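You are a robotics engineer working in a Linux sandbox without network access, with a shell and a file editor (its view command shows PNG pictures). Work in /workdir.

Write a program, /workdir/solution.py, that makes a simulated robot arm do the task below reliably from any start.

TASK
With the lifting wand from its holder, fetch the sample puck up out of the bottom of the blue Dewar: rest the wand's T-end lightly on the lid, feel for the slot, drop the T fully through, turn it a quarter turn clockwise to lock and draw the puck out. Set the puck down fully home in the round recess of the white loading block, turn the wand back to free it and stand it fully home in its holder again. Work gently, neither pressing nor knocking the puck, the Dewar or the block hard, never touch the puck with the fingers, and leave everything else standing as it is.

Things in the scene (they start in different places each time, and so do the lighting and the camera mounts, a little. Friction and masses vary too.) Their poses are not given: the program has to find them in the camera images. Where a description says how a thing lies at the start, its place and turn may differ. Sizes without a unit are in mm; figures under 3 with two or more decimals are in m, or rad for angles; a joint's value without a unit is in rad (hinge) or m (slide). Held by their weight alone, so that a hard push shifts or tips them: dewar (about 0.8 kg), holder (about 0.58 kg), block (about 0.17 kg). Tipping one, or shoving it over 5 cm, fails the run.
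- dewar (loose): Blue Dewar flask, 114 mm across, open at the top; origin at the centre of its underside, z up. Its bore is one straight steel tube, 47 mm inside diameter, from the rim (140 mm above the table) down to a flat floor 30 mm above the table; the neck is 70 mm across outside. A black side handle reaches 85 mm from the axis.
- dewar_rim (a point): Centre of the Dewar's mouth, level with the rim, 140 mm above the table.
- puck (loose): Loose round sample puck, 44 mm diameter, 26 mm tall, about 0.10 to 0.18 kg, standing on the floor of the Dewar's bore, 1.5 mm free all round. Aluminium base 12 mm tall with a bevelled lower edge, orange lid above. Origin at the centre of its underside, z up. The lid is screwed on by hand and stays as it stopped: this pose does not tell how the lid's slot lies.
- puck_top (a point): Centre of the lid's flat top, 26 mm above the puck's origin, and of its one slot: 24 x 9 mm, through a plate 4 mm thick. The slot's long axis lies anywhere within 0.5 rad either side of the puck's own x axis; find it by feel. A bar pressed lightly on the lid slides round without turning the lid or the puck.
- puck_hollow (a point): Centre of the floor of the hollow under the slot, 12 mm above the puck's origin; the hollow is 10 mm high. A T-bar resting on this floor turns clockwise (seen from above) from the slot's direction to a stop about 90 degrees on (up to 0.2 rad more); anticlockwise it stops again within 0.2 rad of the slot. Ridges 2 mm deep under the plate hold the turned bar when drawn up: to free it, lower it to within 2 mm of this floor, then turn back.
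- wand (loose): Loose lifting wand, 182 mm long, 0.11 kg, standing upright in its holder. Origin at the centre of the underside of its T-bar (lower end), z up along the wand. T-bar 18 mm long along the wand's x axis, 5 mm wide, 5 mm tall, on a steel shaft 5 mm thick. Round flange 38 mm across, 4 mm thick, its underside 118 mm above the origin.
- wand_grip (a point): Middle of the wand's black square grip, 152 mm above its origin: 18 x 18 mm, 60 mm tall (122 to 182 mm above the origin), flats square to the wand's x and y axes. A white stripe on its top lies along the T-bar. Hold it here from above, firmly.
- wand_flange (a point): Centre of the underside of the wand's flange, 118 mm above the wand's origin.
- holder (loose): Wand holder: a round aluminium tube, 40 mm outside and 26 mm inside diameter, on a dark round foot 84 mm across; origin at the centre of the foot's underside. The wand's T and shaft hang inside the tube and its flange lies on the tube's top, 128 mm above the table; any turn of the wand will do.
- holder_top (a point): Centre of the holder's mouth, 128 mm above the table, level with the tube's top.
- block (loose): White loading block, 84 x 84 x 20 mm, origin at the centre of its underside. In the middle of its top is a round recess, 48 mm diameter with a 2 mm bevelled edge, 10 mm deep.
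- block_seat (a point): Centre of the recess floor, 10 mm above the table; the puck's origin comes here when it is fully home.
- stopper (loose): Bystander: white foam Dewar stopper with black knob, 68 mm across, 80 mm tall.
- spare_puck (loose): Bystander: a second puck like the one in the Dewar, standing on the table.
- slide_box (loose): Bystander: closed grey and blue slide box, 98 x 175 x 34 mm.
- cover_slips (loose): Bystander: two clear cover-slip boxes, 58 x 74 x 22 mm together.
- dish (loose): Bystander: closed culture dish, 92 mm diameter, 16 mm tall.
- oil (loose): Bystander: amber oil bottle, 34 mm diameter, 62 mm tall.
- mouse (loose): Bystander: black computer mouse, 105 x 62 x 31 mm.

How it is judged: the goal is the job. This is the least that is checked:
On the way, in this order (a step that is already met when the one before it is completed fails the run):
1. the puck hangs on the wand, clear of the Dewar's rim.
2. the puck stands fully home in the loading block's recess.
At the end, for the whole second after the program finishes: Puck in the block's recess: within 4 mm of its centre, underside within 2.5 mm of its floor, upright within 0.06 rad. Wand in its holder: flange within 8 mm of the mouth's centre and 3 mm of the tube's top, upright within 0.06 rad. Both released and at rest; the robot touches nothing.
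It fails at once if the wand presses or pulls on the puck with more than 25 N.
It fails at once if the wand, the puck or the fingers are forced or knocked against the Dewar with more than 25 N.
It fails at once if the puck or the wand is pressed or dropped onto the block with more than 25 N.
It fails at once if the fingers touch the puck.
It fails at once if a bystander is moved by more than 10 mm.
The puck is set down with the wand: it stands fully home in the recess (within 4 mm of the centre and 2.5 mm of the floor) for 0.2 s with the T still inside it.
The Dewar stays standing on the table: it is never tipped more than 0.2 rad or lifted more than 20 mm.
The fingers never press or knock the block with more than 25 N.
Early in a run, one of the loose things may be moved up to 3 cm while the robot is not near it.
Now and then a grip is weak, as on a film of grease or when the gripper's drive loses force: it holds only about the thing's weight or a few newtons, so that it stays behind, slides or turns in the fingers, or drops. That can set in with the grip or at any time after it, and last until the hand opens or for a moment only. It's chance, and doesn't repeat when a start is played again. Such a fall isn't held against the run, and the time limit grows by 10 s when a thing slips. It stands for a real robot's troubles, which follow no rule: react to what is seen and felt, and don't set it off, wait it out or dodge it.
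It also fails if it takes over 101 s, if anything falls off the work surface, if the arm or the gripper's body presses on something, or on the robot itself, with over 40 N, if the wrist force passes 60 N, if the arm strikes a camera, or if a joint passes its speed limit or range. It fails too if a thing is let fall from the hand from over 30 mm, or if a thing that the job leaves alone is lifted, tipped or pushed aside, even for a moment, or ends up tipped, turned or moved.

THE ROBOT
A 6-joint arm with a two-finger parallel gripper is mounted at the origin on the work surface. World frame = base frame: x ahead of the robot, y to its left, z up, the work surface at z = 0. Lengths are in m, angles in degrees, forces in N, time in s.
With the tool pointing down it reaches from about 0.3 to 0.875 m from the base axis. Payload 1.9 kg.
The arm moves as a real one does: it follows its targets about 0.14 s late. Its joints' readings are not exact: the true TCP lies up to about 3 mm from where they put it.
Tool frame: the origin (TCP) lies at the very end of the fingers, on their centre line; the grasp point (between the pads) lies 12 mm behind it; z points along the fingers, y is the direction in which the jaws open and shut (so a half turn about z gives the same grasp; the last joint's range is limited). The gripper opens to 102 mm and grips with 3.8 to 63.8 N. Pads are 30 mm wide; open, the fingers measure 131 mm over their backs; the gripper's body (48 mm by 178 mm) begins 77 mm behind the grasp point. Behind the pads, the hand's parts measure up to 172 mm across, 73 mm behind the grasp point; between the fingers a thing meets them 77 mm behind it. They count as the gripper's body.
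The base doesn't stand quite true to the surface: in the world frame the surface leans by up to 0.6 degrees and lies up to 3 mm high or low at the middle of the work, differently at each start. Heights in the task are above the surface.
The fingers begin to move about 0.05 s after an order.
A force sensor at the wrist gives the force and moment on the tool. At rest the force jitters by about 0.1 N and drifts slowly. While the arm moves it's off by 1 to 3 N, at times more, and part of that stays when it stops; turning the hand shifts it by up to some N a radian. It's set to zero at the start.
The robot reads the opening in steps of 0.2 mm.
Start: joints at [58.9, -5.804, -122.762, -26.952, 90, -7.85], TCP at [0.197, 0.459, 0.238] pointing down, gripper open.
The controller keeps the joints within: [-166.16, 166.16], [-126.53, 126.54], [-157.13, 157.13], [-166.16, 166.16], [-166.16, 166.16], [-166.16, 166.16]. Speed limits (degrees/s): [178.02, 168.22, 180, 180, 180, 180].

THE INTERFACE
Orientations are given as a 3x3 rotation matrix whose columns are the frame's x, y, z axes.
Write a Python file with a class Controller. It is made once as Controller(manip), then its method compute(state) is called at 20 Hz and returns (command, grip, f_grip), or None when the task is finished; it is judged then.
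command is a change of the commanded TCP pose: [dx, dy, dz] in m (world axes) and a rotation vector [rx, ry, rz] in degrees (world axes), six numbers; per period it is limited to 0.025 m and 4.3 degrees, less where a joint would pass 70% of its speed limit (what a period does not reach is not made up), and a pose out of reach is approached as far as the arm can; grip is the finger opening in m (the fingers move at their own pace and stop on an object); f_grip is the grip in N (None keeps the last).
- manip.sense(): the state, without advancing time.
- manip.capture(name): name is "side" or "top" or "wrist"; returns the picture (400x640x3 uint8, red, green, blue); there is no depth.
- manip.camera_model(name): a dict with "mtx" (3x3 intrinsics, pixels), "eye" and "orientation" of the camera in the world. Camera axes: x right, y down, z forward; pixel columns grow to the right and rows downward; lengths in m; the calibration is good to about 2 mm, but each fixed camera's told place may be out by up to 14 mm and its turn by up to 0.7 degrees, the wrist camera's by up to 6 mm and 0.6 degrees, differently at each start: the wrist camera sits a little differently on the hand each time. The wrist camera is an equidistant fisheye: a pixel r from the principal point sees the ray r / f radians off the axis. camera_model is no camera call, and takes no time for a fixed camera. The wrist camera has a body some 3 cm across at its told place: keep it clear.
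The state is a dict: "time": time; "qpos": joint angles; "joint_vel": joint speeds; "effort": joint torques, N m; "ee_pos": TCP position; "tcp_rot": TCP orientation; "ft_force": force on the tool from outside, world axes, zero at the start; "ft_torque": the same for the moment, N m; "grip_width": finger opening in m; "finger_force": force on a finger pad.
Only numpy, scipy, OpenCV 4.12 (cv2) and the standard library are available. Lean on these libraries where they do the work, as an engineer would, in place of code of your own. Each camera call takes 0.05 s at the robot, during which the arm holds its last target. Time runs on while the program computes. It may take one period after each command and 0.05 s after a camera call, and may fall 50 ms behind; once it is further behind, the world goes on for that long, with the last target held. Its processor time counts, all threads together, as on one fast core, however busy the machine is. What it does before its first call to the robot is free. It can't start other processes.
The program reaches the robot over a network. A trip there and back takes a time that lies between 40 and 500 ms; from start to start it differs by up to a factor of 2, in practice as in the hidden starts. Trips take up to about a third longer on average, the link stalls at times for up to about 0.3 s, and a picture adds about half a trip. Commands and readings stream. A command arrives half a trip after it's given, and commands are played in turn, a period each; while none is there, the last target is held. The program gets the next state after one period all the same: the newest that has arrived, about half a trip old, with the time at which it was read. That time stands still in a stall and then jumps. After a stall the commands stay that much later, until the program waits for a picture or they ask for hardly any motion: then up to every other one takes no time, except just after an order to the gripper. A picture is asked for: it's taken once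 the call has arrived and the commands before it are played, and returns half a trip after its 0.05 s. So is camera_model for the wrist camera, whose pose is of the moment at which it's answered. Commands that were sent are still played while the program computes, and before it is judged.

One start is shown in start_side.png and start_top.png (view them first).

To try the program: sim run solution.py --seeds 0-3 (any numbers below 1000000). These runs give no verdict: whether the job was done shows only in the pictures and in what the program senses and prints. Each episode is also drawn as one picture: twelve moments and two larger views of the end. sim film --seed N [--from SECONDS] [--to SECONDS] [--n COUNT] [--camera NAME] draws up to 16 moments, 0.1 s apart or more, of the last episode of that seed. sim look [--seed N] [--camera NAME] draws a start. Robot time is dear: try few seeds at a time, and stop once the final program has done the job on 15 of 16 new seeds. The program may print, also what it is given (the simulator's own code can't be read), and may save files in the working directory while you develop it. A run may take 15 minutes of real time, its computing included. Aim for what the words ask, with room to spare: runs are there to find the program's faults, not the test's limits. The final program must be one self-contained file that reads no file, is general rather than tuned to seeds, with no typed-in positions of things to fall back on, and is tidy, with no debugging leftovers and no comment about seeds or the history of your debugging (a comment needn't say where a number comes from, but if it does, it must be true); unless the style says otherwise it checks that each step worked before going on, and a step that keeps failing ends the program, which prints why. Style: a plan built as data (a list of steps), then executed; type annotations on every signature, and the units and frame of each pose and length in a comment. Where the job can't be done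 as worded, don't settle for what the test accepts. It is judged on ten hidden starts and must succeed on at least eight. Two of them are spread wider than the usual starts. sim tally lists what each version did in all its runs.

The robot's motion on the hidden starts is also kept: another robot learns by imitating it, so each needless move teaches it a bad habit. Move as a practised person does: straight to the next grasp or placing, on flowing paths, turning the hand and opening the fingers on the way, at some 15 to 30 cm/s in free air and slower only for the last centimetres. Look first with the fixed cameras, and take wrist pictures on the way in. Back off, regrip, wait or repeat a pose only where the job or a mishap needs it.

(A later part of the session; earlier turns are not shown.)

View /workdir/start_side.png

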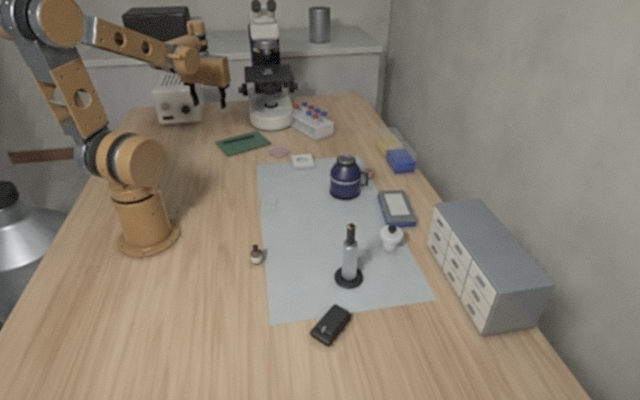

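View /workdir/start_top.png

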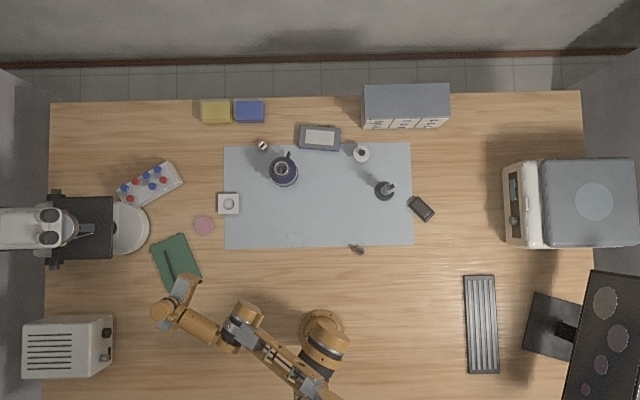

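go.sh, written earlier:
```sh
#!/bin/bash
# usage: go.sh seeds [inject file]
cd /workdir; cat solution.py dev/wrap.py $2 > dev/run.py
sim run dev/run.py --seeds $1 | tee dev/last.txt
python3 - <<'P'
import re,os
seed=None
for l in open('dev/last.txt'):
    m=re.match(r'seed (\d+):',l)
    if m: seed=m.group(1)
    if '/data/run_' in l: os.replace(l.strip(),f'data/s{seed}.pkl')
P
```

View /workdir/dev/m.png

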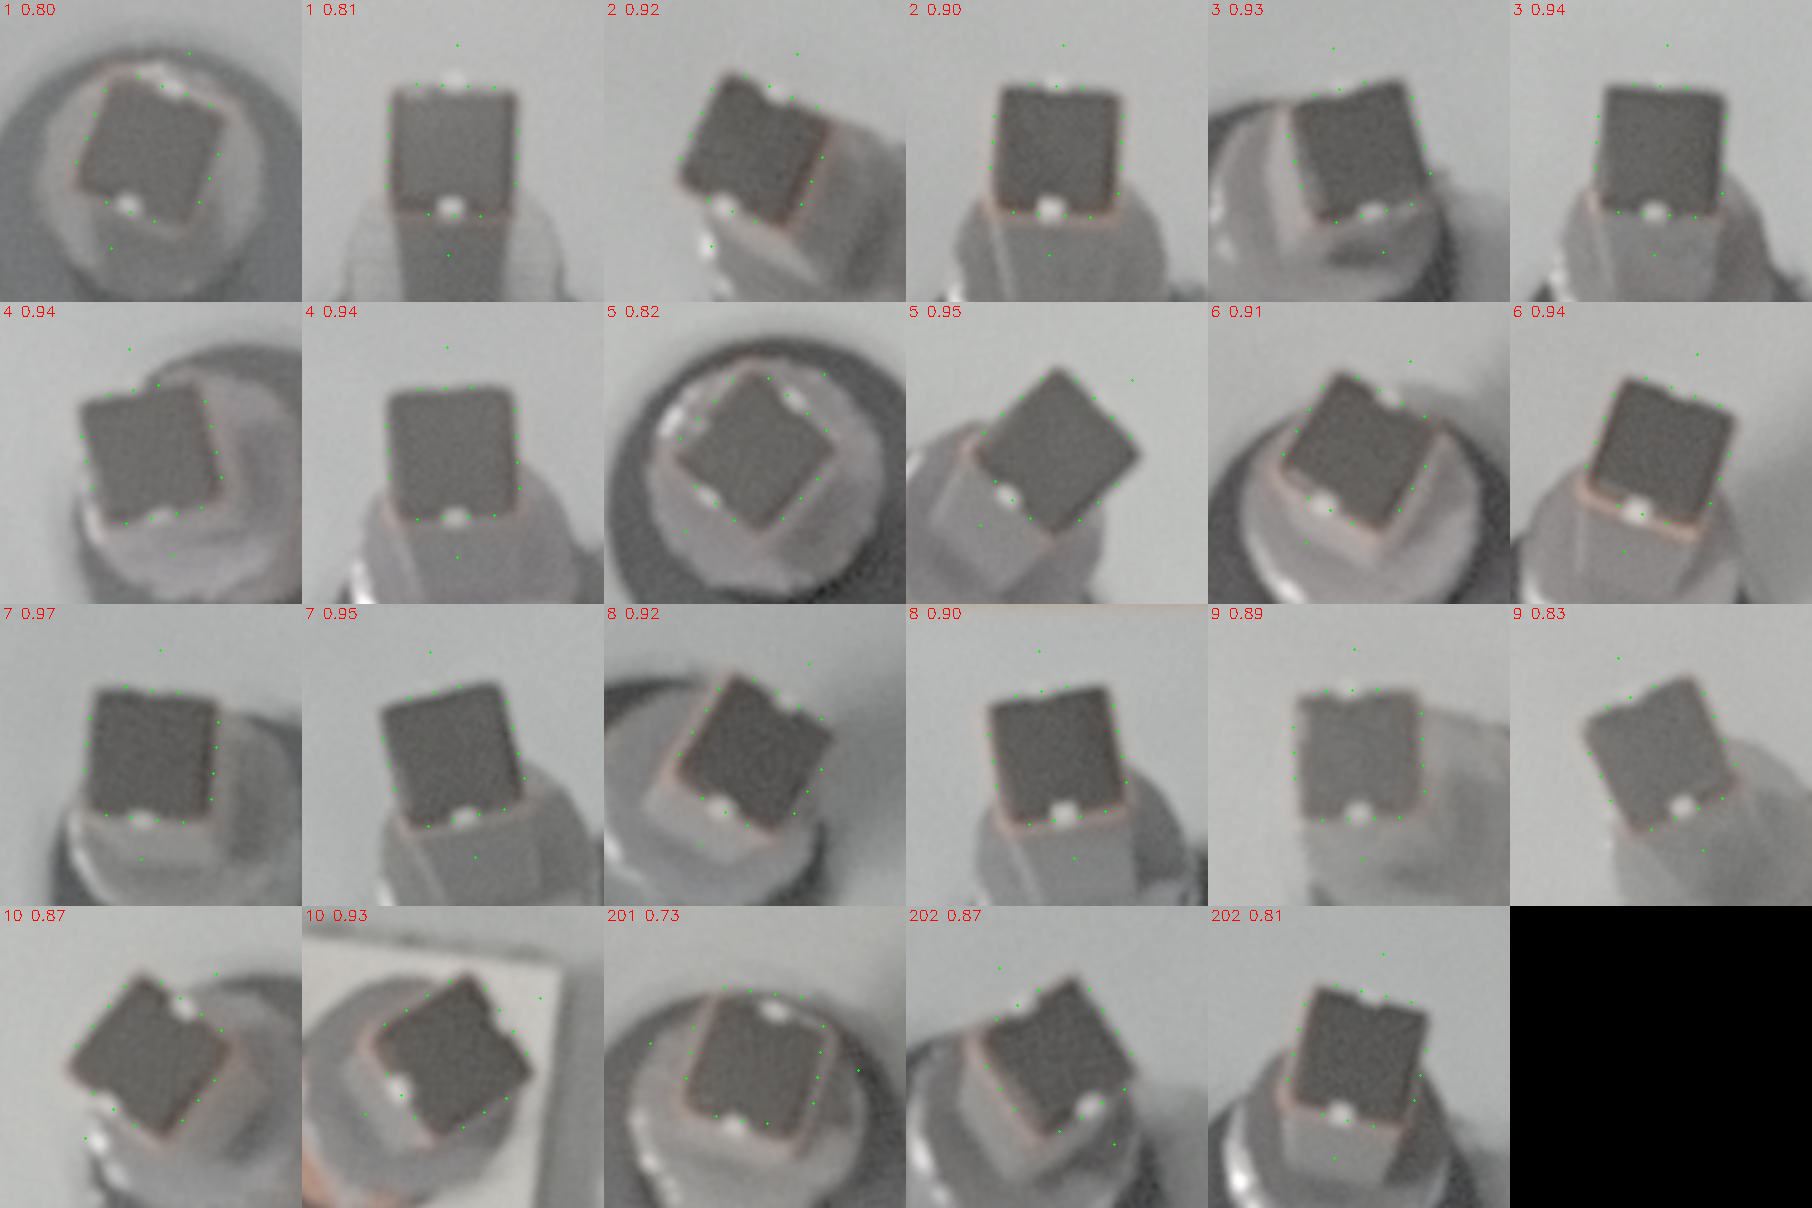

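```bash
cd /workdir && cat > dev/u2.py <<'E'
from t5 import *
I=[]
for s in '1 2 3 4 5 6 7 8 9 10 201 202'.split():
    d=load(s)
    print(s,'width',sorted(set(round(l[0]['grip_width']*1e3,1) for l in d['log'] if l[0]['finger_force']>50))[:6])
    for k,v,st in views(s):
        if st['grip_width']>0.022: continue
        sl=np.arange(-0.020,0.030,0.00025)[:,None]
        P=Hold(sl).point(.009,np.arange(-.011,.011,.00025),TOP_AT)
        im=cv2.remap(v.colour[...,::-1].copy(),v.project(P).astype(np.float32),None,cv2.INTER_LINEAR); im=((im/140.).clip(0,1)**.7*255).astype(np.uint8)
        f=top_fit(v,Hold(sl)); im=np.hstack([im,np.zeros((len(im),30,3),np.uint8)])
        for i,x in enumerate(f): cv2.line(im,(88,i),(88+int(x*80),i),(0,255,0))
        im[80,:6]=(0,0,255)
        cv2.putText(im,'%s:%d'%(s,k),(2,12),0,.4,(0,255,255)); I.append(im)
print(len(I)); tile(I,16)
E
python3 dev/u2.py
```

View /workdir/dev/m.png

```text
1 width [17.6]
2 width [17.6]
3 width [17.6]
4 width [17.6]
5 width [17.6]
6 width [17.6]
7 width [17.6]
8 width [17.6]
9 width [17.6]
10 width [17.6]
201 width [19.0]
202 width [17.6]
77
```

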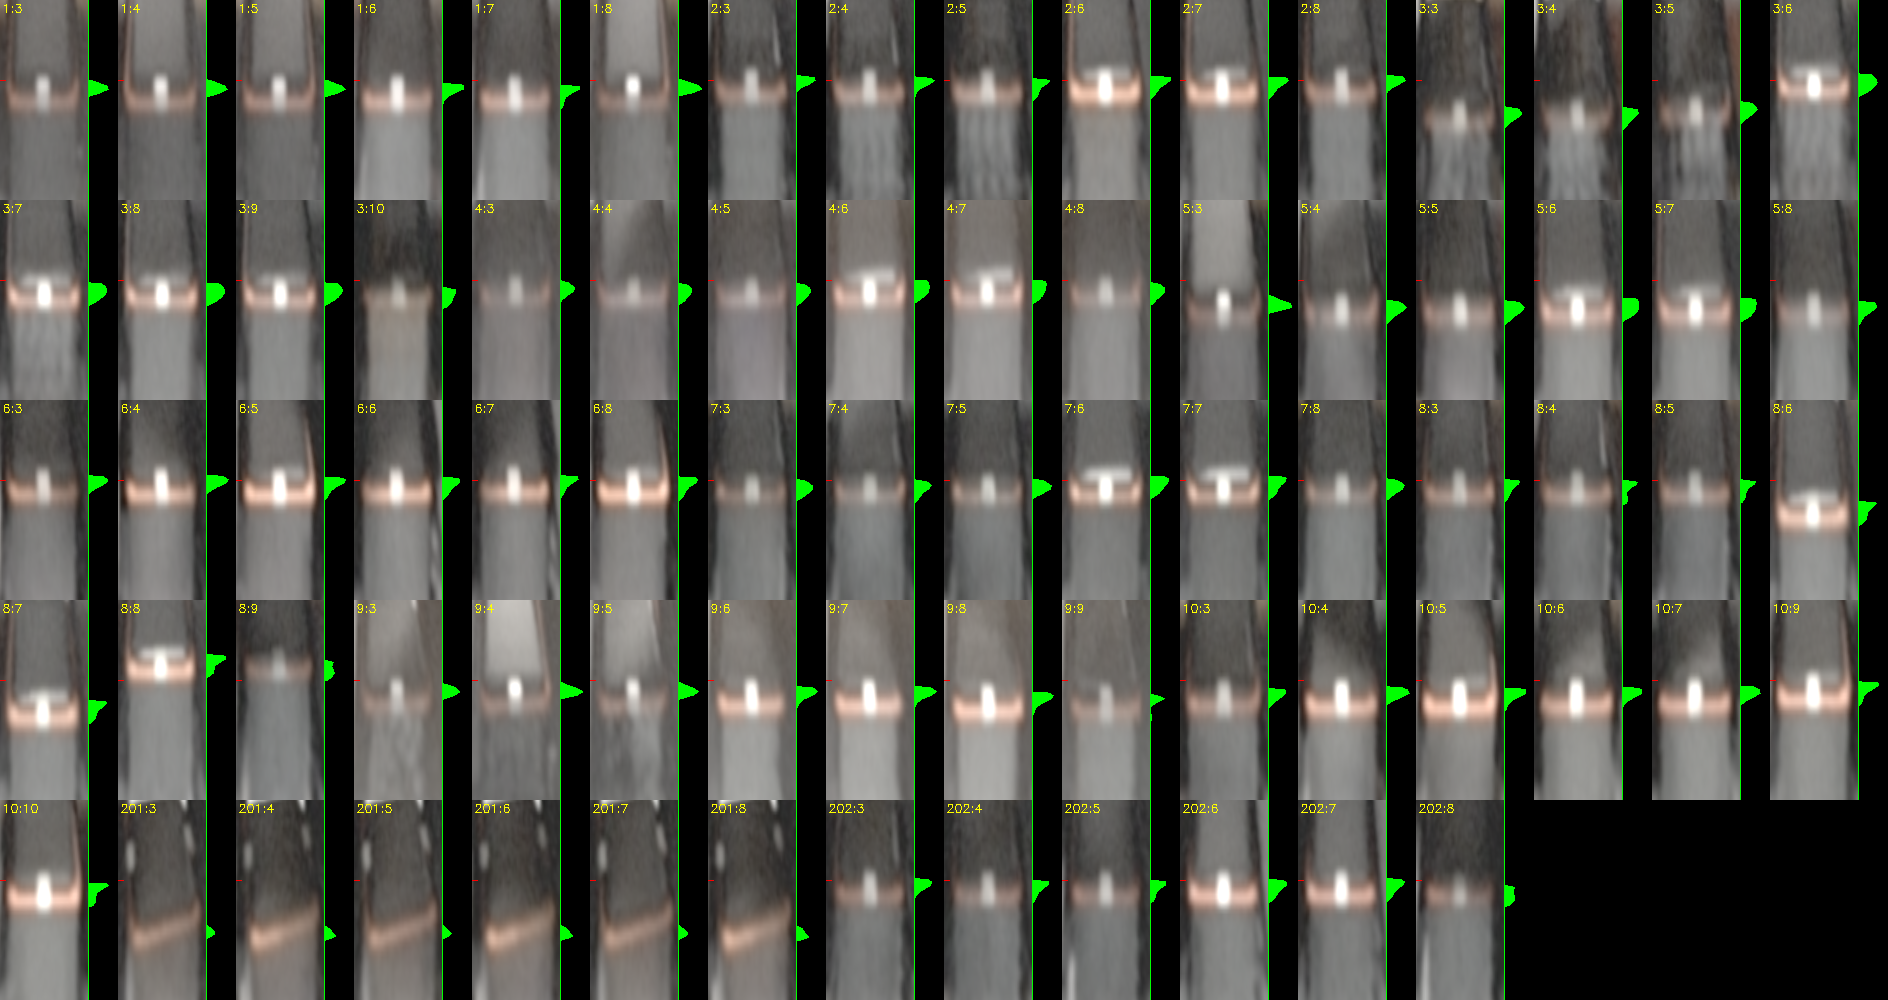

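```bash
cd /workdir && cat > dev/u3.py <<'E'
from t5 import *
def band_fit(view,holds,at=0.0):
    red,green,_=cv2.split(view.colour)
    y=np.array([-6,-5,-4,-3,3,4,5,6])*1e-3
    def redness(h):
        p=holds.point(GRIP_SIDE/2,y,h); return (view.sample(p,red)-view.sample(p,green)).mean(axis=1)
    at=TOP_AT-at
    return (redness(at-.0008)+redness(at+.0008))/2-(redness(at-.005)+redness(at+.005))/2
for s in '1 2 3 4 5 6 7 8 9 10 201 202'.split():
    d=load(s); o=[]
    L=d['log']; i=[k for k,l in enumerate(L) if l[0]['finger_force']>48][0]; 
    for k,v,st in views(s):
        if st['grip_width']>0.022: continue
        sl=np.arange(-0.020,0.036,0.00025)[:,None]
        f=top_fit(v,Hold(sl)); b=band_fit(v,Hold(sl)); j=b.argmax(); far=np.abs(sl[:,0]-sl[j,0])>.005
        g=np.exp(v.sample(Hold(sl[j:j+1]).point(.009,np.array([-.004,0,.004]),TOP_AT+.001)))[0]
        o.append('%4.1f/%4.1f(%.2f %.2f n%.2f)'%(sl[f.argmax(),0]*1e3,sl[j,0]*1e3,b.max(),b[far].max(),np.log(g[1]/max(g[0],g[2]))))
    print(s,[round(l[0]['grip_width']*1e3,1) for l in L[i-2:i+3]],' '.join(o))
E
python3 dev/u3.py
```

```text
1 [39.2, 25.1, 17.6, 17.6, 17.6]  2.3/ 5.0(0.12 0.00 n0.54)  2.3/ 5.5(0.13 0.00 n0.57)  2.3/ 5.3(0.14 0.00 n0.56)  1.5/ 5.0(0.13 0.01 n0.59)  1.8/ 5.0(0.12 0.02 n0.52)  2.3/ 5.0(0.11 0.00 n0.65)
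2 [43.6, 29.9, 17.6, 17.6, 17.6]  0.0/ 2.5(0.13 0.00 n0.71)  0.0/ 3.0(0.13 0.01 n0.59)  0.0/ 3.0(0.13 0.01 n0.50)  0.0/ 3.5(0.16 0.00 n0.59)  0.0/ 3.5(0.17 0.00 n0.63)  0.0/ 2.8(0.15 0.00 n0.69)
3 [34.6, 20.2, 17.6, 17.6, 17.6]  8.3/ 9.3(0.06 0.01 n0.68)  8.3/ 9.5(0.06 0.01 n0.57)  7.3/ 8.5(0.06 0.02 n0.69)  0.5/ 2.8(0.15 0.01 n0.72)  2.5/ 5.5(0.14 0.01 n0.66)  2.5/ 4.8(0.14 0.01 n0.80)  2.5/ 4.8(0.14 0.00 n0.78)  2.5/ 4.5(0.04 0.01 n0.45)
4 [43.6, 29.9, 17.6, 17.6, 17.6]  1.8/ 4.0(0.04 0.00 n0.49)  2.8/ 4.8(0.04 0.00 n0.32)  2.8/ 4.8(0.05 0.00 n0.33)  1.8/ 4.5(0.11 0.00 n0.61)  0.8/ 4.8(0.10 0.00 n0.58)  2.8/ 4.0(0.05 0.00 n0.46)
5 [36.9, 22.7, 17.6, 17.6, 17.6]  6.8/ 8.0(0.08 0.00 n0.87)  6.8/ 8.8(0.06 0.01 n0.57)  6.8/ 8.8(0.07 0.01 n0.58)  6.8/ 8.8(0.12 0.01 n0.69)  5.8/ 8.8(0.12 0.00 n0.67)  6.8/ 8.5(0.05 0.01 n0.50)
6 [39.2, 25.1, 17.6, 17.6, 17.6] -0.2/ 3.3(0.15 0.01 n0.46) -0.2/ 3.3(0.16 0.01 n0.62)  0.0/ 3.5(0.17 0.01 n0.59)  0.0/ 3.0(0.15 0.01 n0.62) -0.2/ 2.5(0.16 0.00 n0.64) -0.2/ 3.5(0.17 0.01 n0.55)
7 [39.2, 25.1, 17.6, 17.6, 17.6]  1.5/ 3.5(0.09 0.01 n0.60)  1.3/ 3.5(0.07 0.00 n0.49)  1.3/ 3.5(0.07 0.00 n0.58)  0.3/ 4.3(0.16 0.00 n0.61) -0.5/ 4.5(0.16 0.00 n0.65)  1.3/ 3.5(0.08 0.01 n0.59)
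8 [34.6, 20.2, 17.6, 17.6, 17.6]  0.3/ 3.3(0.14 0.01 n0.54)  0.5/ 3.5(0.12 0.00 n0.51)  0.3/ 3.5(0.12 0.00 n0.51)  5.8/ 9.8(0.14 0.01 n0.49)  5.8/ 9.5(0.15 0.02 n0.53) -5.7/-2.0(0.18 0.01 n0.50) -1.7/-2.7(0.11 0.00 n0.43)
9 [39.2, 25.1, 17.6, 17.6, 17.6]  2.8/ 5.3(0.08 0.00 n0.55)  2.8/ 6.0(0.10 0.01 n0.49)  2.8/ 5.8(0.09 0.03 n0.53)  2.8/ 6.0(0.15 0.05 n0.61)  2.8/ 6.0(0.14 0.04 n0.61)  3.8/ 7.3(0.15 0.04 n0.57)  4.5/ 7.0(0.10 0.00 n0.41)
10 [34.6, 20.2, 17.6, 17.6, 17.6]  3.3/ 5.8(0.13 0.01 n0.60)  3.3/ 6.5(0.15 0.03 n0.64)  3.3/ 6.5(0.16 0.01 n0.65)  3.3/ 5.8(0.15 0.01 n0.78)  3.3/ 5.8(0.16 0.01 n0.74)  1.3/ 4.8(0.17 0.01 n0.63)  1.3/ 4.8(0.17 0.04 n0.61)
201 [43.6, 32.2, 19.0, 19.0, 19.0] 13.3/11.8(0.08 0.03 n-0.13) 13.8/12.0(0.08 0.02 n-0.07) 13.3/12.5(0.08 0.02 n-0.05) 14.0/12.3(0.08 0.02 n-0.03) 13.3/11.8(0.08 0.03 n-0.11) 14.0/12.5(0.08 0.02 n0.01)
202 [39.2, 25.1, 17.6, 17.6, 17.6]  0.5/ 3.3(0.14 0.01 n0.69)  0.5/ 3.5(0.13 0.01 n0.62)  0.5/ 3.5(0.13 0.01 n0.64)  1.0/ 3.8(0.18 0.01 n0.69)  0.5/ 3.5(0.18 0.01 n0.72)  4.3/ 3.3(0.14 0.00 n0.41)
```

```bash
cd /workdir && python3 - <<'E'
import sys; sys.path.insert(0,'dev')
from ed import Ed
e=Ed()
e.between('def search_path(','def search_path(','''def grip_top(centre: Array, angle: float, side: float = 0.0172) -> Outline:
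    """The black top of the wand's grip, into which the white stripe's two ends reach."""
    points, tangents = rectangle(ORIGIN, (side, side), angle)
    plain = np.abs(points @ heading(angle + 90)) > 0.002
    parts = [(points[plain], tangents[plain])]
    for out in (heading(angle), -heading(angle)):
        points, tangents = circle(out * side / 2, 0.0015, bright=True)
        inner = points @ out < side / 2 + 0.0004
        parts.append((points[inner][::3], tangents[inner][::3]))
    points, tangents = (np.vstack(part) for part in zip(*parts))
    return centre + points, tangents


''')
e.between('def find_grip_top(','def find_rim(','''def find_grip_top(view: View, near: Array, reach: float) -> Found:
    """The top of the wand's grip, at the height of `near`; its angle is that of the T-bar."""
    view = replace(view, grey=view.colour[..., 0].copy())  # in red, the band round it is bright
    rough = scan(view, near, reach, 0.0005, lambda a: grip_top(ORIGIN, a), range(0, 180, 5))
    x, _ = fit(view, lambda x: rectangle(at_height(x, near[2]), (x[3], x[3]), x[2]),
               np.r_[rough.place[:2], rough.angle, 0.0172], [0.001, 0.001, 3, 0.0005], (1, 1))
    return Found(at_height(x, near[2]), float(x[2]), rough.score)


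''')
e.between('def top_fit(','def flange_fit(','''def band_fit(view: View, holds: Hold) -> Array:
    """How well each of a column of holds agrees with the grip's orange band in a tool-frame view."""
    red, green, _ = cv2.split(view.colour)
    across = 1e-3 * np.array([-6, -5, -4, -3, 3, 4, 5, 6])

    def redness(distance: float) -> Array:
        points = np.hstack([holds.point(GRIP_SIDE / 2, across, BAND_AT + d) for d in (-distance, distance)])
        return (view.sample(points, red) - view.sample(points, green)).mean(axis=1)

    return redness(0.0008) - redness(0.005)


def stripe_ahead(view: View, hold: Hold) -> bool:
    """Whether the white stripe, and so the T-bar, lies along the tool's x axis in a tool-frame view."""
    across = np.array([[-0.004, 0.0, 0.004]])
    left, middle, right = view.sample(hold.point(GRIP_SIDE / 2, across, BAND_AT + 0.001))[0]
    return bool(middle - max(left, right) > 0.14)


''')
e.rep('top_fit(','band_fit(')
e.rep('FLANGE_AT, GRIP_AT, TOP_AT = 0.122, 0.152, 0.182  # m along the wand from its tip',
 '# Along the wand from its tip, m: flange\'s top, grip\'s middle, orange band round the grip, grip\'s top.\nFLANGE_AT, GRIP_AT, BAND_AT, TOP_AT = 0.122, 0.152, 0.1793, 0.182')
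e.rep('The stripe alone gives','The band alone gives')
e.rep('fits.max() < 0.06','fits.max() < 0.025')
e.between('    def close_jaws(','    def open_jaws(','''    def close_jaws(self) -> Action:
        """Grip the wand; returns a wrist view of it in the fingers."""
        travel, self.jaws = self.jaws - GRIP_SIDE, 0.0
        yield from self.wait(travel / JAW_SPEED)
        for _ in range(MAX_TRIES):
            yield from self.wait(0.2)
            view = self.photograph()
            if self.state["finger_force"] > 0.8 * GRIP_FORCE:
                break
        if not -0.002 < self.state["grip_width"] - GRIP_SIDE < 0.0005:
            raise WandLost("the jaws did not close on the flats of the grip")
        self.holding, self.weak = True, False
        return self.in_hand(view)

''')
e.rep('''        yield from self.close_jaws()
        self.set_hold(find_lean(self.in_hand(self.photograph()), self.to_tool(tip)))
        self.hold_seen = True
''','''        view = yield from self.close_jaws()
        self.set_hold(find_lean(view, self.to_tool(tip)))
''')
e.rep('''        yield from self.wait(0.1)
        yield from self.close_jaws()

''','''        yield from self.wait(0.1)
        view = yield from self.close_jaws()
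        self.set_hold(find_hold(view, self.hold, np.inf, None))
        if not stripe_ahead(view, self.hold):
            raise WandLost("the wand is gripped with its T-bar across the jaws")
        if thing == "holder":
            self.felt[thing] = self.tip() - tip_z * UP

''')
e.rep('first = self.grasped_at is None','first = not self.felt')
e.rep('wrap(top.angle - yaw, 90)','wrap(top.angle - yaw, 180)')
e.rep('''        if not self.felt and not self.weak:
            self.felt["holder"] = self.grasped_at - (self.hold.slide + STOWED_TIP_Z) * UP
''','')
e.rep('''        self.hold_seen = False  # the hold has been measured since the jaws closed
''','')
e.rep('''        self.grasped_at: Optional[Array] = None  # the tip when the jaws last closed
''','')
e.between('        allowed = 0.0025 if','    def sight_tip','''        tip_in_hand = None if tip is None else self.to_tool(tip)
        hold = find_hold(self.in_hand(view), self.hold, SLIP, tip_in_hand)
        if abs(hold.slide - self.hold.slide) > SLIP or hold.tilt != self.hold.tilt:
            print(f"{self.state['time']:.1f} s: the wand has slipped in the fingers")
            self.set_hold(hold)
            self.weak = True

''')
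e.rep('GRIP_FORCE = 60.0  # N\n','GRIP_FORCE = 60.0  # N\nSLIP = 0.0025  # m along the wand: a greater shift in the fingers counts as a slip\n')
e.rep('INNER_RADIUS = 0.37','JAW_SPEED = 0.28  # m/s, at which the opening shrinks\nINNER_RADIUS = 0.37')
e.save()
E
sed -i 's/top_fit/band_fit/' dev/wrap.py
cat >> dev/u1.py <<'E'
for s in '1 2 3 4 5 6 7 8 9 10 201 202'.split():
    d=load(s)
    for c in [c for c in d['calls'] if c[0]=='find_grip_top'][:2]:
        v=View.of(d['pics'][c[1]][1],c[4],c[2],c[3],True); r=find_grip_top(v,*c[5]); v=replace(v,grey=v.colour[...,0].copy())
        alt=scan(v,*c[5],.0005,lambda a:grip_top(ORIGIN,a),r.angle+np.arange(20,161,5))
        print(s,'%.2f alt %.2f'%(r.score,alt.score),np.round((r.place-c[6][0])*1e3,1),round(wrap(r.angle-c[6][1],180),1))
E
python3 dev/u1.py
```

View /workdir/dev/m.png

```text
1 0.87 alt 0.62 [ 0. -0.  0.] 0.3
1 0.90 alt 0.62 [ 0. -0.  0.] 0.1
2 0.92 alt 0.72 [-0. -0.  0.] -0.2
2 0.91 alt 0.71 [-0. -0.  0.] -0.0
3 0.89 alt 0.73 [-0.  0.  0.] -0.1
3 0.90 alt 0.75 [ 0. -0.  0.] -0.5
4 0.87 alt 0.74 [ 0. -0.  0.] -0.0
4 0.88 alt 0.75 [-0. -0.  0.] 0.2
5 0.87 alt 0.62 [-0.   0.1  0. ] 0.2
5 0.89 alt 0.76 [0. 0. 0.] 0.2
6 0.90 alt 0.70 [-0.1  0.   0. ] -0.2
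6 0.91 alt 0.75 [-0.  0.  0.] -0.0
7 0.89 alt 0.75 [-0. -0.  0.] 0.2
7 0.89 alt 0.76 [-0. -0.  0.] 0.0
8 0.90 alt 0.70 [0. 0. 0.] 0.6
8 0.91 alt 0.72 [-0.   0.1  0. ] 0.1
9 0.90 alt 0.68 [-0.1 -0.   0. ] -0.2
9 0.90 alt 0.68 [-0.1 -0.   0. ] -0.2
10 0.92 alt 0.66 [ 0. -0.  0.] -0.1
10 0.90 alt 0.74 [-0.  0.  0.] -0.1
201 0.79 alt 0.63 [ 2.  -0.1  0. ] 78.6
202 0.91 alt 0.67 [-0.  0.  0.] 0.4
202 0.84 alt 0.67 [-0.  0.  0.] -0.4
```

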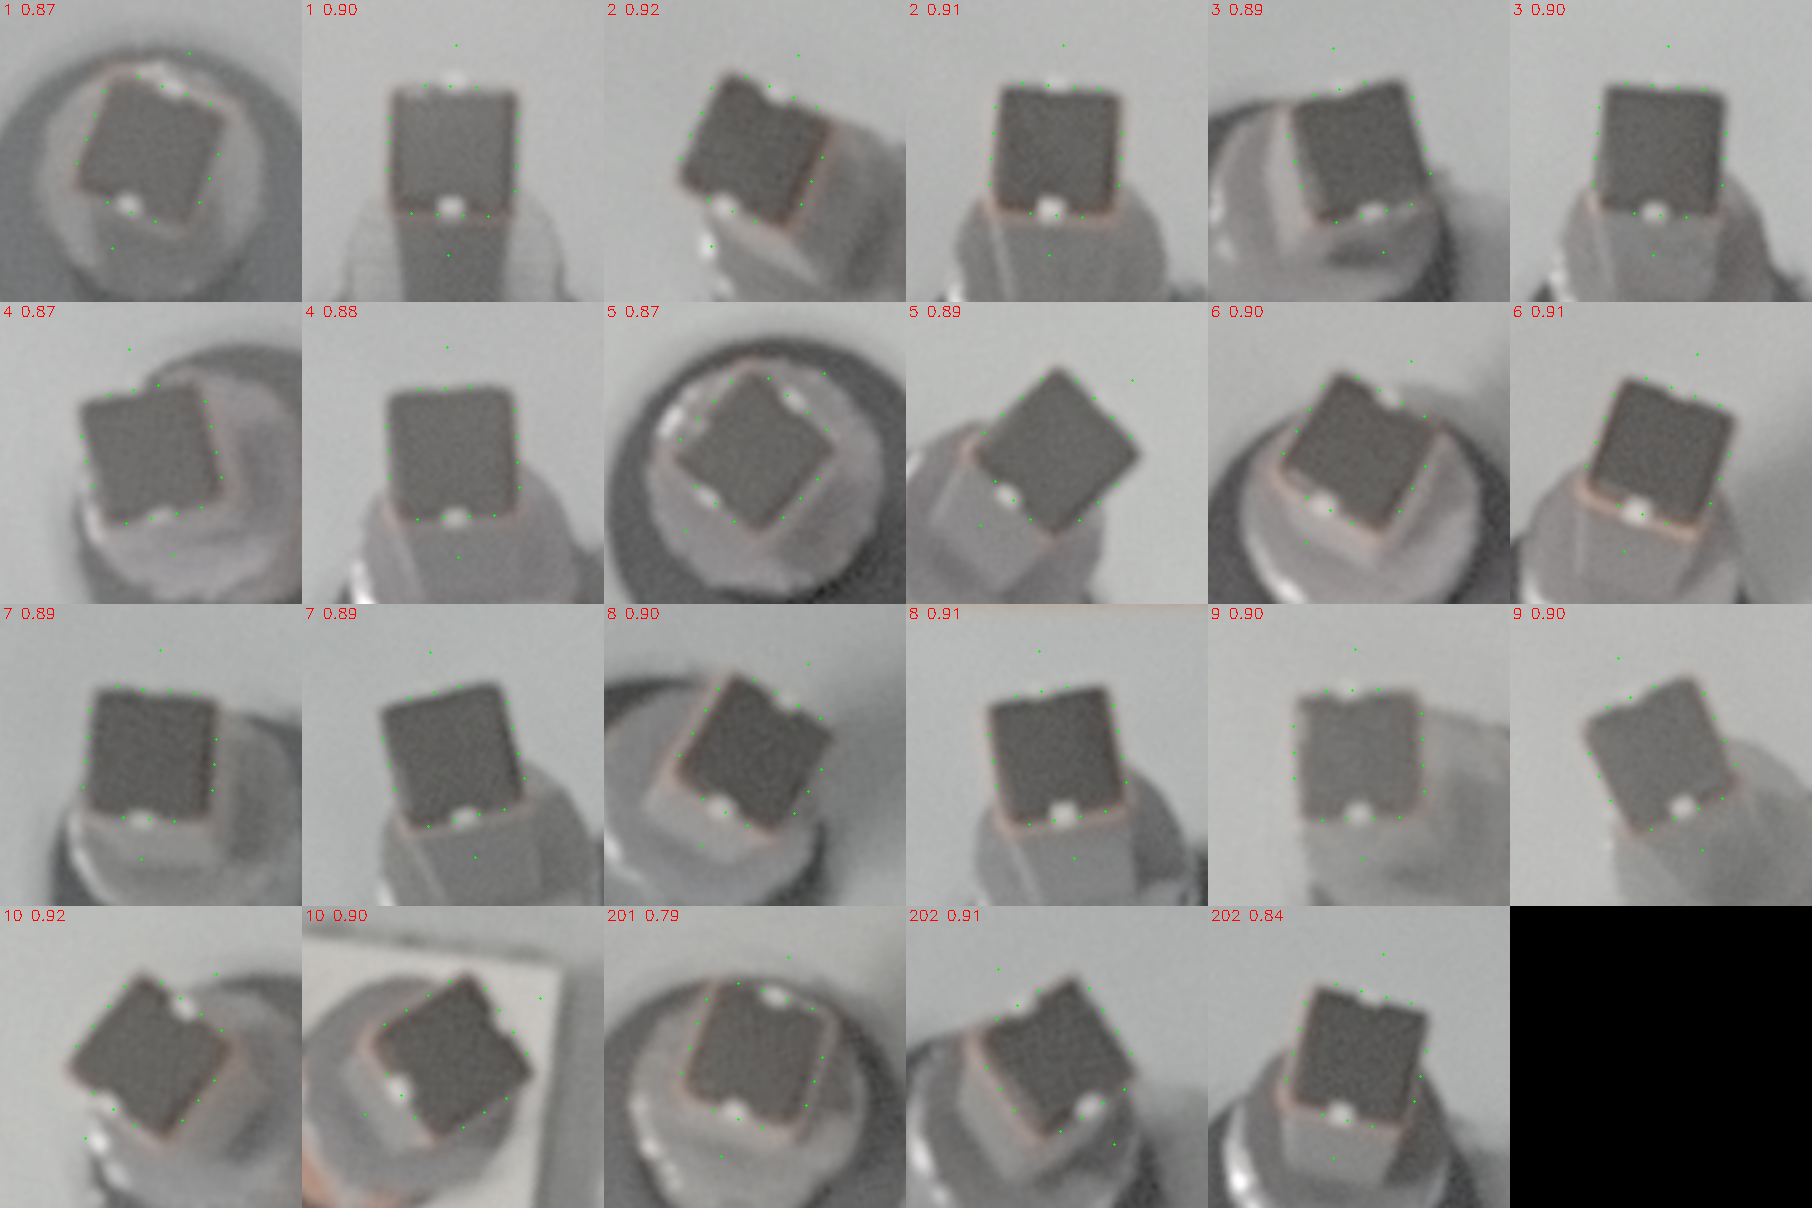

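```bash
cd /workdir && python3 - <<'E'
import sys; sys.path.insert(0,'dev')
from ed import Ed
e=Ed()
e.rep("def find_bar_end(view: View, hold: Hold) ->","def find_bar_end(view: View, hold: Hold, reach: float) ->")
e.rep("np.arange(-0.006, 0.006, step)","np.arange(-reach, reach, step)")
e.rep("find_bar_end(self.in_hand(view), self.hold)","find_bar_end(self.in_hand(view), self.hold, 0.012 if self.weak else 0.006)")
e.save()
E
dev/go.sh 201,202,204,205; python3 dev/txt.py 201 204 205; python3 dev/pics.py 201 204 205
```

```text
seed 201: ran (37.33 s, 0.48 s of it while the program computed)
  peaks (forces smoothed over 0.04 s; joint_speed as a share of its limit): {'wrist_N': 5.62, 'joint_speed': 0.4}
  printed:
    Done at 35.9 s.
    /workdir/data/run_1799216663775752_-1586299.pkl
seed 202: ran (38.29 s, 0.49 s of it while the program computed)
  peaks (forces smoothed over 0.04 s; joint_speed as a share of its limit): {'wrist_N': 7.26, 'joint_speed': 0.4}
  printed:
    7.1 s: the grip has lost force
    Done at 36.9 s.
    /workdir/data/run_1799216663775048_-1569430.pkl
seed 204: ran (37.18 s, 0.55 s of it while the program computed)
  peaks (forces smoothed over 0.04 s; joint_speed as a share of its limit): {'wrist_N': 6.09, 'joint_speed': 0.4}
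  printed:
    Done at 35.8 s.
    /workdir/data/run_1799216663980028_-1871998.pkl
seed 205: ran (38.66 s, 0.5 s of it while the program computed)
  peaks (forces smoothed over 0.04 s; joint_speed as a share of its limit): {'wrist_N': 6.36, 'joint_speed': 0.52}
  printed:
    Done at 37.2 s.
    /workdir/data/run_1799216663957432_-1870583.pkl
seed 201 drawn, picture: /workdir/pics/film_38_201.png
seed 202 drawn, picture: /workdir/pics/film_38_202.png
seed 204 drawn, picture: /workdir/pics/film_38_204.png
seed 205 drawn, picture: /workdir/pics/film_38_205.png
4 run
== 201
0.0 survey () pose [197.  458.7  97.7  66.7   0. ]
     calibrate_mount (array([ 0.2,  0.1, -2. ]), 0.92) (12ms)
     survey_table {'dewar': array([676., 248.]), 'block': array([576., -40.]), 'holder': array([ 520., -332.])} (258ms)
0.0 take_wand ('holder', 0.01) pose [197.  458.7  97.7  66.7   0. ]
     find_foot [ 524. -338.    6.] 0.0 s=0.98 (0ms)
     find_grip_top [ 524.7 -340.5  192. ] 161.6 s=0.78 (53ms)
     find_hold 3.8 0.0 0.0 fit 0.14 (4ms)
6.4 carry ('holder', 'dewar') pose [ 524.7 -340.5    6.2  -18.4    0. ]
9.9 sight_dewar () pose [626.6 218.7 180.   25.    0. ]
     find_hold 3.8 0.0 0.0 fit 0.11 (0ms)
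     find_bar_end None (0ms)
     find_rim [673.2 238.3 138.8] 0.0 s=0.97 (8ms)
     find_slot [673.4 239.1  54.8] 154.5 s=0.91 (24ms)
10.3 rest_on_lid () pose [626.6 218.7 180.   25.    0. ]
     creep -> True tip [673.8 239.5  56.8] load 3.1
     find_hold 3.8 0.0 0.0 fit 0.10 (2ms)
     find_rim [674.7 238.7 140.7] 0.0 s=0.95 (4ms)
13.2 feel_for_slot () pose [673.4 239.1  56.1  -0.5   0. ]
     creep -> False tip [675.  239.3  55. ] load -0.0
14.3 drop_through () pose [674.9 239.5  53.7 -14.5   0. ]
     creep -> True tip [675.4 239.5  43.1] load 3.0
     find_hold 3.8 0.0 0.0 fit 0.12 (0ms)
16.4 lock () pose [674.9 239.5  42.5 -25.5   0. ]
18.2 carry ('dewar', 'block') pose [ 674.9  239.5   43.6 -127.5    0. ]
20.6 sight_block () pose [ 594.4  -25.   180.  -127.5    0. ]
     find_slot [594.3 -24.9 190. ] -28.1 s=0.96 (31ms)
     orange_share 0.0728862973760933 (0ms)
     find_hold 3.8 0.0 0.0 fit 0.12 (4ms)
     find_slot [594.3 -24.9 190. ] -28.1 s=0.97 (11ms)
     find_block [567.4 -68.   19.2] 2.9 s=1.00 (49ms)
21.0 seat_puck () pose [ 594.4  -25.   180.  -127.5    0. ]
     creep -> True tip [567.7 -68.   20.9] load 4.6
     find_hold 3.8 0.0 0.0 fit 0.12 (0ms)
     find_slot [566.9 -68.2  34.9] -29.2 s=0.96 (12ms)
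25.2 unlock () pose [ 567.   -67.6   20.3 -127.5    0. ]
27.0 draw_free () pose [566.9 -68.2  21.5 -29.2   0. ]
27.7 carry ('block', 'holder') pose [566.9 -68.2  42.5 -29.2   0. ]
29.8 sight_holder () pose [ 484.7 -316.   180.   -29.2    0. ]
     find_slot [ 482.1 -313.7  190.2] -28.4 s=0.37 (23ms)
     orange_share 0.0 (0ms)
     find_hold 3.8 0.0 0.0 fit 0.13 (4ms)
     find_bar_end 0.0005999999999999903 (0ms)
     find_hold 4.0 0.2 0.0 fit 0.13 (0ms)
     find_foot [ 524. -338.    6.] 0.0 s=0.98 (4ms)
     find_mouth [ 523.8 -339.8  125.5] 0.0 s=0.98 (8ms)
30.2 enter_holder () pose [ 485.3 -316.3  179.8  -29.2    0. ]
     creep -> False tip [ 523.9 -339.9  122.1] load 0.2
31.7 stand_wand () pose [ 523.8 -339.8  118.1  -29.2   -0.2]
     creep -> True tip [ 524.5 -340.1    7. ] load 4.7
34.6 let_go () pose [ 523.8 -339.8    6.3  -29.2   -0.2]
     find_grip_top [ 524.3 -339.9  189. ] 150.3 s=0.91 (68ms)
== 204
0.0 survey () pose [197.  458.8  97.9  66.7   0. ]
     calibrate_mount (array([-0. ,  0.3, -1.9]), 0.92) (12ms)
     survey_table {'dewar': array([456., 316.]), 'block': array([ 704., -164.]), 'holder': array([556., -92.])} (277ms)
0.0 take_wand ('holder', 0.01) pose [197.  458.8  97.9  66.7   0. ]
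     find_foot [534. -78.   6.] 0.0 s=0.87 (0ms)
     find_grip_top [535.8 -78.7 192. ] -0.2 s=0.88 (55ms)
     find_hold -1.2 0.0 0.0 fit 0.07 (3ms)
5.6 carry ('holder', 'dewar') pose [535.8 -78.7  11.2  -0.2   0. ]
8.5 sight_dewar () pose [385.8 302.7 180.   25.    0. ]
     find_hold -1.5 0.0 0.0 fit 0.07 (0ms)
     find_bar_end -0.00020000000000000833 (0ms)
     find_hold -1.5 -0.1 0.0 fit 0.07 (1ms)
     find_rim [443.3 326.5 141.9] 0.0 s=0.98 (8ms)
     find_slot [442.5 327.1  57.9] 132.0 s=0.91 (21ms)
8.9 rest_on_lid () pose [385.7 302.6 180.3  25.    0. ]
     creep -> True tip [443.  327.4  59.8] load 4.1
     find_hold -0.7 -0.1 0.0 fit 0.07 (0ms)
     find_rim [442.9 326.5 143.7] 0.0 s=0.95 (2ms)
12.8 feel_for_slot () pose [442.5 327.1  59.4 157.    0.1]
     creep -> False tip [442.1 327.   58.1] load -0.4
13.9 drop_through () pose [442.1 327.1  56.8 144.4   0.1]
     creep -> True tip [442.9 327.6  46.1] load 5.2
     find_hold -1.5 -0.1 0.0 fit 0.09 (0ms)
16.0 lock () pose [442.1 327.1  45.6 132.    0.1]
17.8 carry ('dewar', 'block') pose [442.1 327.1  46.9  30.    0.1]
21.1 sight_block () pose [ 664.7 -165.3  180.    30.     0.1]
     find_slot [ 666.  -165.4  189.8] 124.5 s=0.96 (32ms)
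     orange_share 0.09079550187421907 (0ms)
     find_hold -1.5 -0.1 0.0 fit 0.08 (4ms)
     find_slot [ 666.  -165.4  189.8] 124.9 s=0.96 (8ms)
     find_block [ 706.4 -168.3   22. ] 69.6 s=0.82 (47ms)
21.5 seat_puck () pose [ 664.7 -165.3  180.    30.     0.1]
     creep -> True tip [ 705.8 -168.6   24.1] load 6.2
     find_hold -1.5 -0.1 0.0 fit 0.09 (3ms)
     find_slot [ 706.1 -168.3   38.1] 126.0 s=0.97 (13ms)
25.6 unlock () pose [ 705.  -168.1   23.4   30.     0.1]
27.3 draw_free () pose [ 706.1 -168.3   25.2  126.     0.1]
28.0 carry ('block', 'holder') pose [ 706.1 -168.3   46.2  126.     0.1]
29.8 sight_holder () pose [ 560.4 -114.4  180.   126.     0.1]
     find_slot [ 561.3 -116.   189.1] 127.0 s=0.46 (32ms)
     orange_share 0.0 (4ms)
     find_hold -1.0 -0.1 0.0 fit 0.06 (0ms)
     find_bar_end -0.0008000000000000073 (4ms)
     find_hold -1.5 -0.4 0.0 fit 0.06 (0ms)
     find_foot [534. -78.   6.] 0.0 s=0.99 (4ms)
     find_mouth [535.  -79.9 130.5] 0.0 s=1.00 (8ms)
30.2 enter_holder () pose [ 560.9 -115.1  180.   126.     0.1]
     creep -> False tip [534.7 -79.8 126.8] load -0.2
31.7 stand_wand () pose [535.  -79.9 122.8 126.    0.4]
     creep -> True tip [535.8 -80.2  12.6] load 4.7
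34.5 let_go () pose [535.  -79.9  12.  126.    0.4]
     find_grip_top [535.  -80.5 194.6] 125.9 s=0.88 (67ms)
== 205
0.0 survey () pose [197.  458.8  97.9  66.7   0. ]
     calibrate_mount (array([-4.7,  1.6,  2.5]), 0.89) (15ms)
     survey_table {'dewar': array([ 644., -152.]), 'block': array([420., 320.]), 'holder': array([704., -16.])} (273ms)
0.0 take_wand ('holder', 0.01) pose [197.  458.8  97.9  66.7   0. ]
     find_foot [692. -16.   6.] 0.0 s=0.89 (2ms)
     find_grip_top [694.  -15.6 192. ] 149.1 s=0.89 (52ms)
     find_hold 0.5 0.0 0.0 fit 0.16 (3ms)
6.0 carry ('holder', 'dewar') pose [694.  -15.6   9.5 -30.9   0. ]
8.2 sight_dewar () pose [ 581.8 -176.5  180.    25.     0. ]
     find_hold 0.8 0.0 0.0 fit 0.14 (3ms)
     find_bar_end 0.00039999999999999064 (0ms)
     find_hold 1.0 0.2 0.0 fit 0.14 (0ms)
     find_rim [ 638.9 -153.5  140.3] 0.0 s=0.96 (8ms)
     find_slot [ 639.2 -152.3   56.3] 129.8 s=0.82 (27ms)
8.6 rest_on_lid () pose [ 582.2 -176.3  179.5   25.     0. ]
     creep -> True tip [ 639.7 -152.8   55.2] load 3.9
     find_hold 1.0 0.2 0.0 fit 0.13 (2ms)
     find_rim [ 640.8 -153.1  139.2] 0.0 s=0.94 (4ms)
12.3 feel_for_slot () pose [ 639.2 -152.3   54.8  -25.2   -0.2]
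     creep -> False tip [ 641.6 -151.1   53.5] load 0.2
14.0 drop_through () pose [ 641.1 -151.9   52.3  -53.2   -0.2]
     creep -> True tip [ 642.1 -152.4   41.4] load 5.6
     find_hold 1.0 0.2 0.0 fit 0.17 (3ms)
16.1 lock () pose [ 641.1 -151.9   40.6  -50.2   -0.2]
18.0 carry ('dewar', 'block') pose [ 641.1 -151.9   42.5 -152.2   -0.2]
21.3 sight_block () pose [ 423.9  341.   180.  -122.7   -0.2]
     find_slot [424.2 340.9 189.8] -26.3 s=0.96 (26ms)
     orange_share 0.1028738025822574 (4ms)
     find_hold 1.0 0.2 0.0 fit 0.15 (0ms)
     find_slot [424.2 340.9 189.8] -26.4 s=0.96 (8ms)
     find_block [405.5 336.9  20.4] 4.8 s=0.85 (48ms)
21.7 seat_puck () pose [ 423.9  341.   180.  -122.7   -0.2]
     creep -> True tip [405.8 337.   21.5] load 7.1
     find_hold 1.0 0.2 0.0 fit 0.16 (0ms)
     find_slot [405.1 336.5  35.5] -28.3 s=0.96 (12ms)
25.9 unlock () pose [ 404.9  336.4   20.9 -122.7   -0.2]
27.7 draw_free () pose [405.1 336.5  22.3 -28.3  -0.2]
28.4 carry ('block', 'holder') pose [405.1 336.5  43.3 -28.3  -0.2]
31.1 sight_holder () pose [652.4   5.3 180.  -28.3  -0.2]
     find_slot [651.5   6.  190.4] -26.2 s=0.33 (23ms)
     orange_share 0.0 (4ms)
     find_hold 0.8 0.2 0.0 fit 0.15 (0ms)
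     find_bar_end 0.00019999999999999098 (0ms)
     find_hold 1.0 0.2 0.0 fit 0.15 (4ms)
     find_foot [692. -14.   6.] 0.0 s=0.98 (0ms)
     find_mouth [692.6 -15.5 127.9] 0.0 s=1.00 (8ms)
31.5 enter_holder () pose [652.5   5.2 180.  -28.3  -0.2]
     creep -> False tip [692.6 -15.5 124.8] load -0.2
33.0 stand_wand () pose [692.6 -15.5 120.3 -28.3  -0.2]
     creep -> True tip [693.4 -15.7   9.9] load 5.1
35.9 let_go () pose [692.6 -15.5   9.3 -28.3  -0.2]
     find_grip_top [693.3 -15.3 191.9] 151.4 s=0.92 (70ms)
```

```bash
cd /workdir && python3 dev/txt.py 202; python3 - <<'E'
import sys; sys.path.insert(0,'dev')
from ld import *
L=load(202)['log']; p=None
for l in L:
    s=l[0]; k=(round(s['finger_force']/4),round(s['grip_width']*1e3,1))
    if k!=p: print('%.2f'%s['time'],round(s['finger_force'],1),k[1],round(s['ee_pos'][2],3),l[3])
    p=k
E
```

```text
== 202
0.0 survey () pose [196.9 458.7  97.7  66.8   0. ]
     calibrate_mount (array([ 4.1,  2. , -2. ]), 0.92) (16ms)
     survey_table {'dewar': array([444., 256.]), 'block': array([596.,   0.]), 'holder': array([ 584., -268.])} (267ms)
0.0 take_wand ('holder', 0.01) pose [196.9 458.7  97.7  66.8   0. ]
     find_foot [ 570. -256.    6.] 0.0 s=0.91 (4ms)
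     find_grip_top [ 574.7 -259.5  192. ] 33.3 s=0.91 (48ms)
     find_hold 0.0 0.0 0.0 fit 0.13 (3ms)
7.0 carry ('holder', 'dewar') pose [ 574.7 -259.5   10.    33.3    0. ]
7.1 regrip () pose [ 574.7 -259.5   10.1   33.3    0. ]
     find_lean 0.5 -0.2 0.2 fit 0.11 (2ms)
11.5 sight_dewar () pose [380.2 241.1 180.   25.    0.2]
     find_hold 0.5 -0.2 0.2 fit 0.14 (2ms)
     find_bar_end -0.002800000000000004 (0ms)
     find_hold -0.7 -1.3 0.2 fit 0.13 (0ms)
     find_rim [435.8 258.5 140.5] 0.0 s=0.95 (8ms)
     find_slot [434.7 259.   56.5] 171.0 s=0.88 (28ms)
11.9 rest_on_lid () pose [377.7 239.9 181.3  25.    0.2]
     creep -> True tip [435.1 259.2  59.1] load 4.0
     find_hold -0.7 -1.3 0.2 fit 0.13 (0ms)
     find_rim [437.7 258.9 143.1] 0.0 s=0.91 (4ms)
14.7 feel_for_slot () pose [434.7 259.   58.6  16.    1.3]
     creep -> False tip [436.4 259.6  57.5] load 0.1
15.9 drop_through () pose [436.6 259.4  56.3  -2.2   1.3]
     creep -> True tip [437.2 260.   45.8] load 4.0
     find_hold -0.5 -1.3 0.2 fit 0.13 (4ms)
17.9 lock () pose [436.6 259.4  45.1  -9.    1.3]
19.7 carry ('dewar', 'block') pose [ 436.6  259.4   46.3 -111.     1.3]
22.1 sight_block () pose [ 593.8   32.9  180.  -111.     1.3]
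     find_slot [593.8  32.5 189.8] -14.2 s=0.94 (30ms)
     orange_share 0.07246980424822991 (4ms)
     find_hold 0.0 -1.3 0.2 fit 0.17 (0ms)
     find_slot [593.8  32.5 189.8] -14.2 s=0.94 (8ms)
     find_block [570.8  20.1  22.1] 12.4 s=0.82 (48ms)
22.5 seat_puck () pose [ 593.8   32.9  180.  -111.     1.3]
     creep -> True tip [571.   20.8  24.8] load 6.0
     find_hold -0.2 -1.3 0.2 fit 0.17 (4ms)
     find_slot [570.3  19.6  38.9] -12.7 s=0.95 (12ms)
26.3 unlock () pose [ 570.1   20.6   24.1 -111.     1.3]
28.1 draw_free () pose [570.3  19.6  25.7 -12.7   1.3]
28.8 carry ('block', 'holder') pose [570.3  19.6  46.7 -12.7   1.3]
31.0 sight_holder () pose [ 526.1 -246.1  180.   -12.7    1.3]
     find_slot [ 527.2 -244.6  190.3] -12.0 s=0.42 (24ms)
     orange_share 0.0 (4ms)
     find_hold -0.7 -1.3 0.2 fit 0.11 (2ms)
     find_bar_end 0.0017999999999999882 (0ms)
     find_hold 0.0 -0.6 0.2 fit 0.11 (2ms)
     find_foot [ 572. -258.    6.] 0.0 s=0.98 (4ms)
     find_mouth [ 572.7 -259.1  129.2] 0.0 s=1.00 (4ms)
31.4 enter_holder () pose [ 527.9 -246.5  179.3  -12.7    1.3]
     creep -> False tip [ 572.8 -258.4  126.1] load 0.3
32.8 stand_wand () pose [ 572.7 -259.1  121.8  -12.7    0.6]
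     creep -> True tip [ 573.2 -259.4   11.6] load 5.2
35.6 let_go () pose [ 572.7 -259.1   11.   -12.7    0.6]
     find_grip_top [ 573.5 -258.7  193.6] 166.6 s=0.91 (71ms)
0.00 0.0 101.8 0.238 take_wand
0.80 0.0 100.9 0.238 take_wand
0.85 0.0 91.9 0.238 take_wand
0.90 0.0 78.9 0.238 take_wand
0.95 0.0 67.0 0.238 take_wand
1.00 0.0 62.4 0.238 take_wand
1.05 0.0 60.8 0.238 take_wand
1.10 0.0 60.3 0.238 take_wand
1.15 0.0 60.1 0.239 take_wand
5.88 0.0 59.6 0.151 take_wand
5.93 0.0 51.7 0.151 take_wand
5.98 0.0 39.2 0.151 take_wand
6.03 0.0 25.1 0.151 take_wand
6.08 60.0 17.6 0.151 take_wand
6.32 25.9 17.9 0.151 take_wand
7.22 0.0 18.3 0.151 carry_dewar
7.28 0.0 24.1 0.151 carry_dewar
7.33 0.0 26.7 0.151 carry_dewar
7.38 0.0 27.6 0.151 carry_dewar
7.43 0.0 27.8 0.151 carry_dewar
7.53 0.0 28.1 0.151 carry_dewar
7.72 0.0 27.6 0.151 carry_dewar
7.78 0.0 19.7 0.151 carry_dewar
7.83 60.0 17.6 0.151 carry_dewar
35.73 2.4 18.1 0.152 let_go
35.77 0.0 26.0 0.151 let_go
35.83 0.0 38.5 0.151 let_go
35.88 0.0 51.5 0.151 let_go
35.92 0.0 57.1 0.151 let_go
35.98 0.0 59.2 0.151 let_go
36.02 0.0 59.6 0.151 let_go
36.08 0.0 59.9 0.152 let_go
36.17 0.0 60.1 0.159 let_go
```

```bash
cd /workdir && awk 'length>104 {print NR": "$0}' solution.py; grep -n "stripe\|hold_seen\|grasped" solution.py; python3 - <<'E'
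import sys; sys.path.insert(0,'dev')
from ed import Ed
e=Ed()
e.rep('''        points = np.hstack([holds.point(GRIP_SIDE / 2, across, BAND_AT + d) for d in (-distance, distance)])
''','''        heights = (BAND_AT - distance, BAND_AT + distance)
        points = np.hstack([holds.point(GRIP_SIDE / 2, across, height) for height in heights])
''')
e.rep('''"""The same for the flange's edge,''','''"""As `band_fit`, for the flange's edge,''')
e.save()
E
sim run solution.py --seeds 206-209
```

```text
419:         points = np.hstack([holds.point(GRIP_SIDE / 2, across, BAND_AT + d) for d in (-distance, distance)])
170:    """The black top of the wand's grip, into which the white stripe's two ends reach."""
425:def stripe_ahead(view: View, hold: Hold) -> bool:
426:    """Whether the white stripe, and so the T-bar, lies along the tool's x axis in a tool-frame view."""
922:        if not stripe_ahead(view, self.hold):
seed 206: ran (38.6 s, 0.47 s of it while the program computed)
  peaks (forces smoothed over 0.04 s; joint_speed as a share of its limit): {'wrist_N': 7.81, 'joint_speed': 0.4}
  printed:
    Done at 37.2 s.
seed 207: ran (36.95 s, 0.49 s of it while the program computed)
  peaks (forces smoothed over 0.04 s; joint_speed as a share of its limit): {'wrist_N': 6.07, 'joint_speed': 0.4}
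  printed:
    Done at 35.6 s.
seed 208: ran (37.22 s, 0.49 s of it while the program computed)
  peaks (forces smoothed over 0.04 s; joint_speed as a share of its limit): {'wrist_N': 5.83, 'joint_speed': 0.4}
  printed:
    Done at 35.8 s.
seed 209: ran (36.78 s, 0.48 s of it while the program computed)
  peaks (forces smoothed over 0.04 s; joint_speed as a share of its limit): {'wrist_N': 6.31, 'joint_speed': 0.45}
  printed:
    Done at 35.4 s.
seed 206 drawn, picture: /workdir/pics/film_42_206.png
seed 207 drawn, picture: /workdir/pics/film_42_207.png
seed 208 drawn, picture: /workdir/pics/film_42_208.png
seed 209 drawn, picture: /workdir/pics/film_42_209.png
4 run
```

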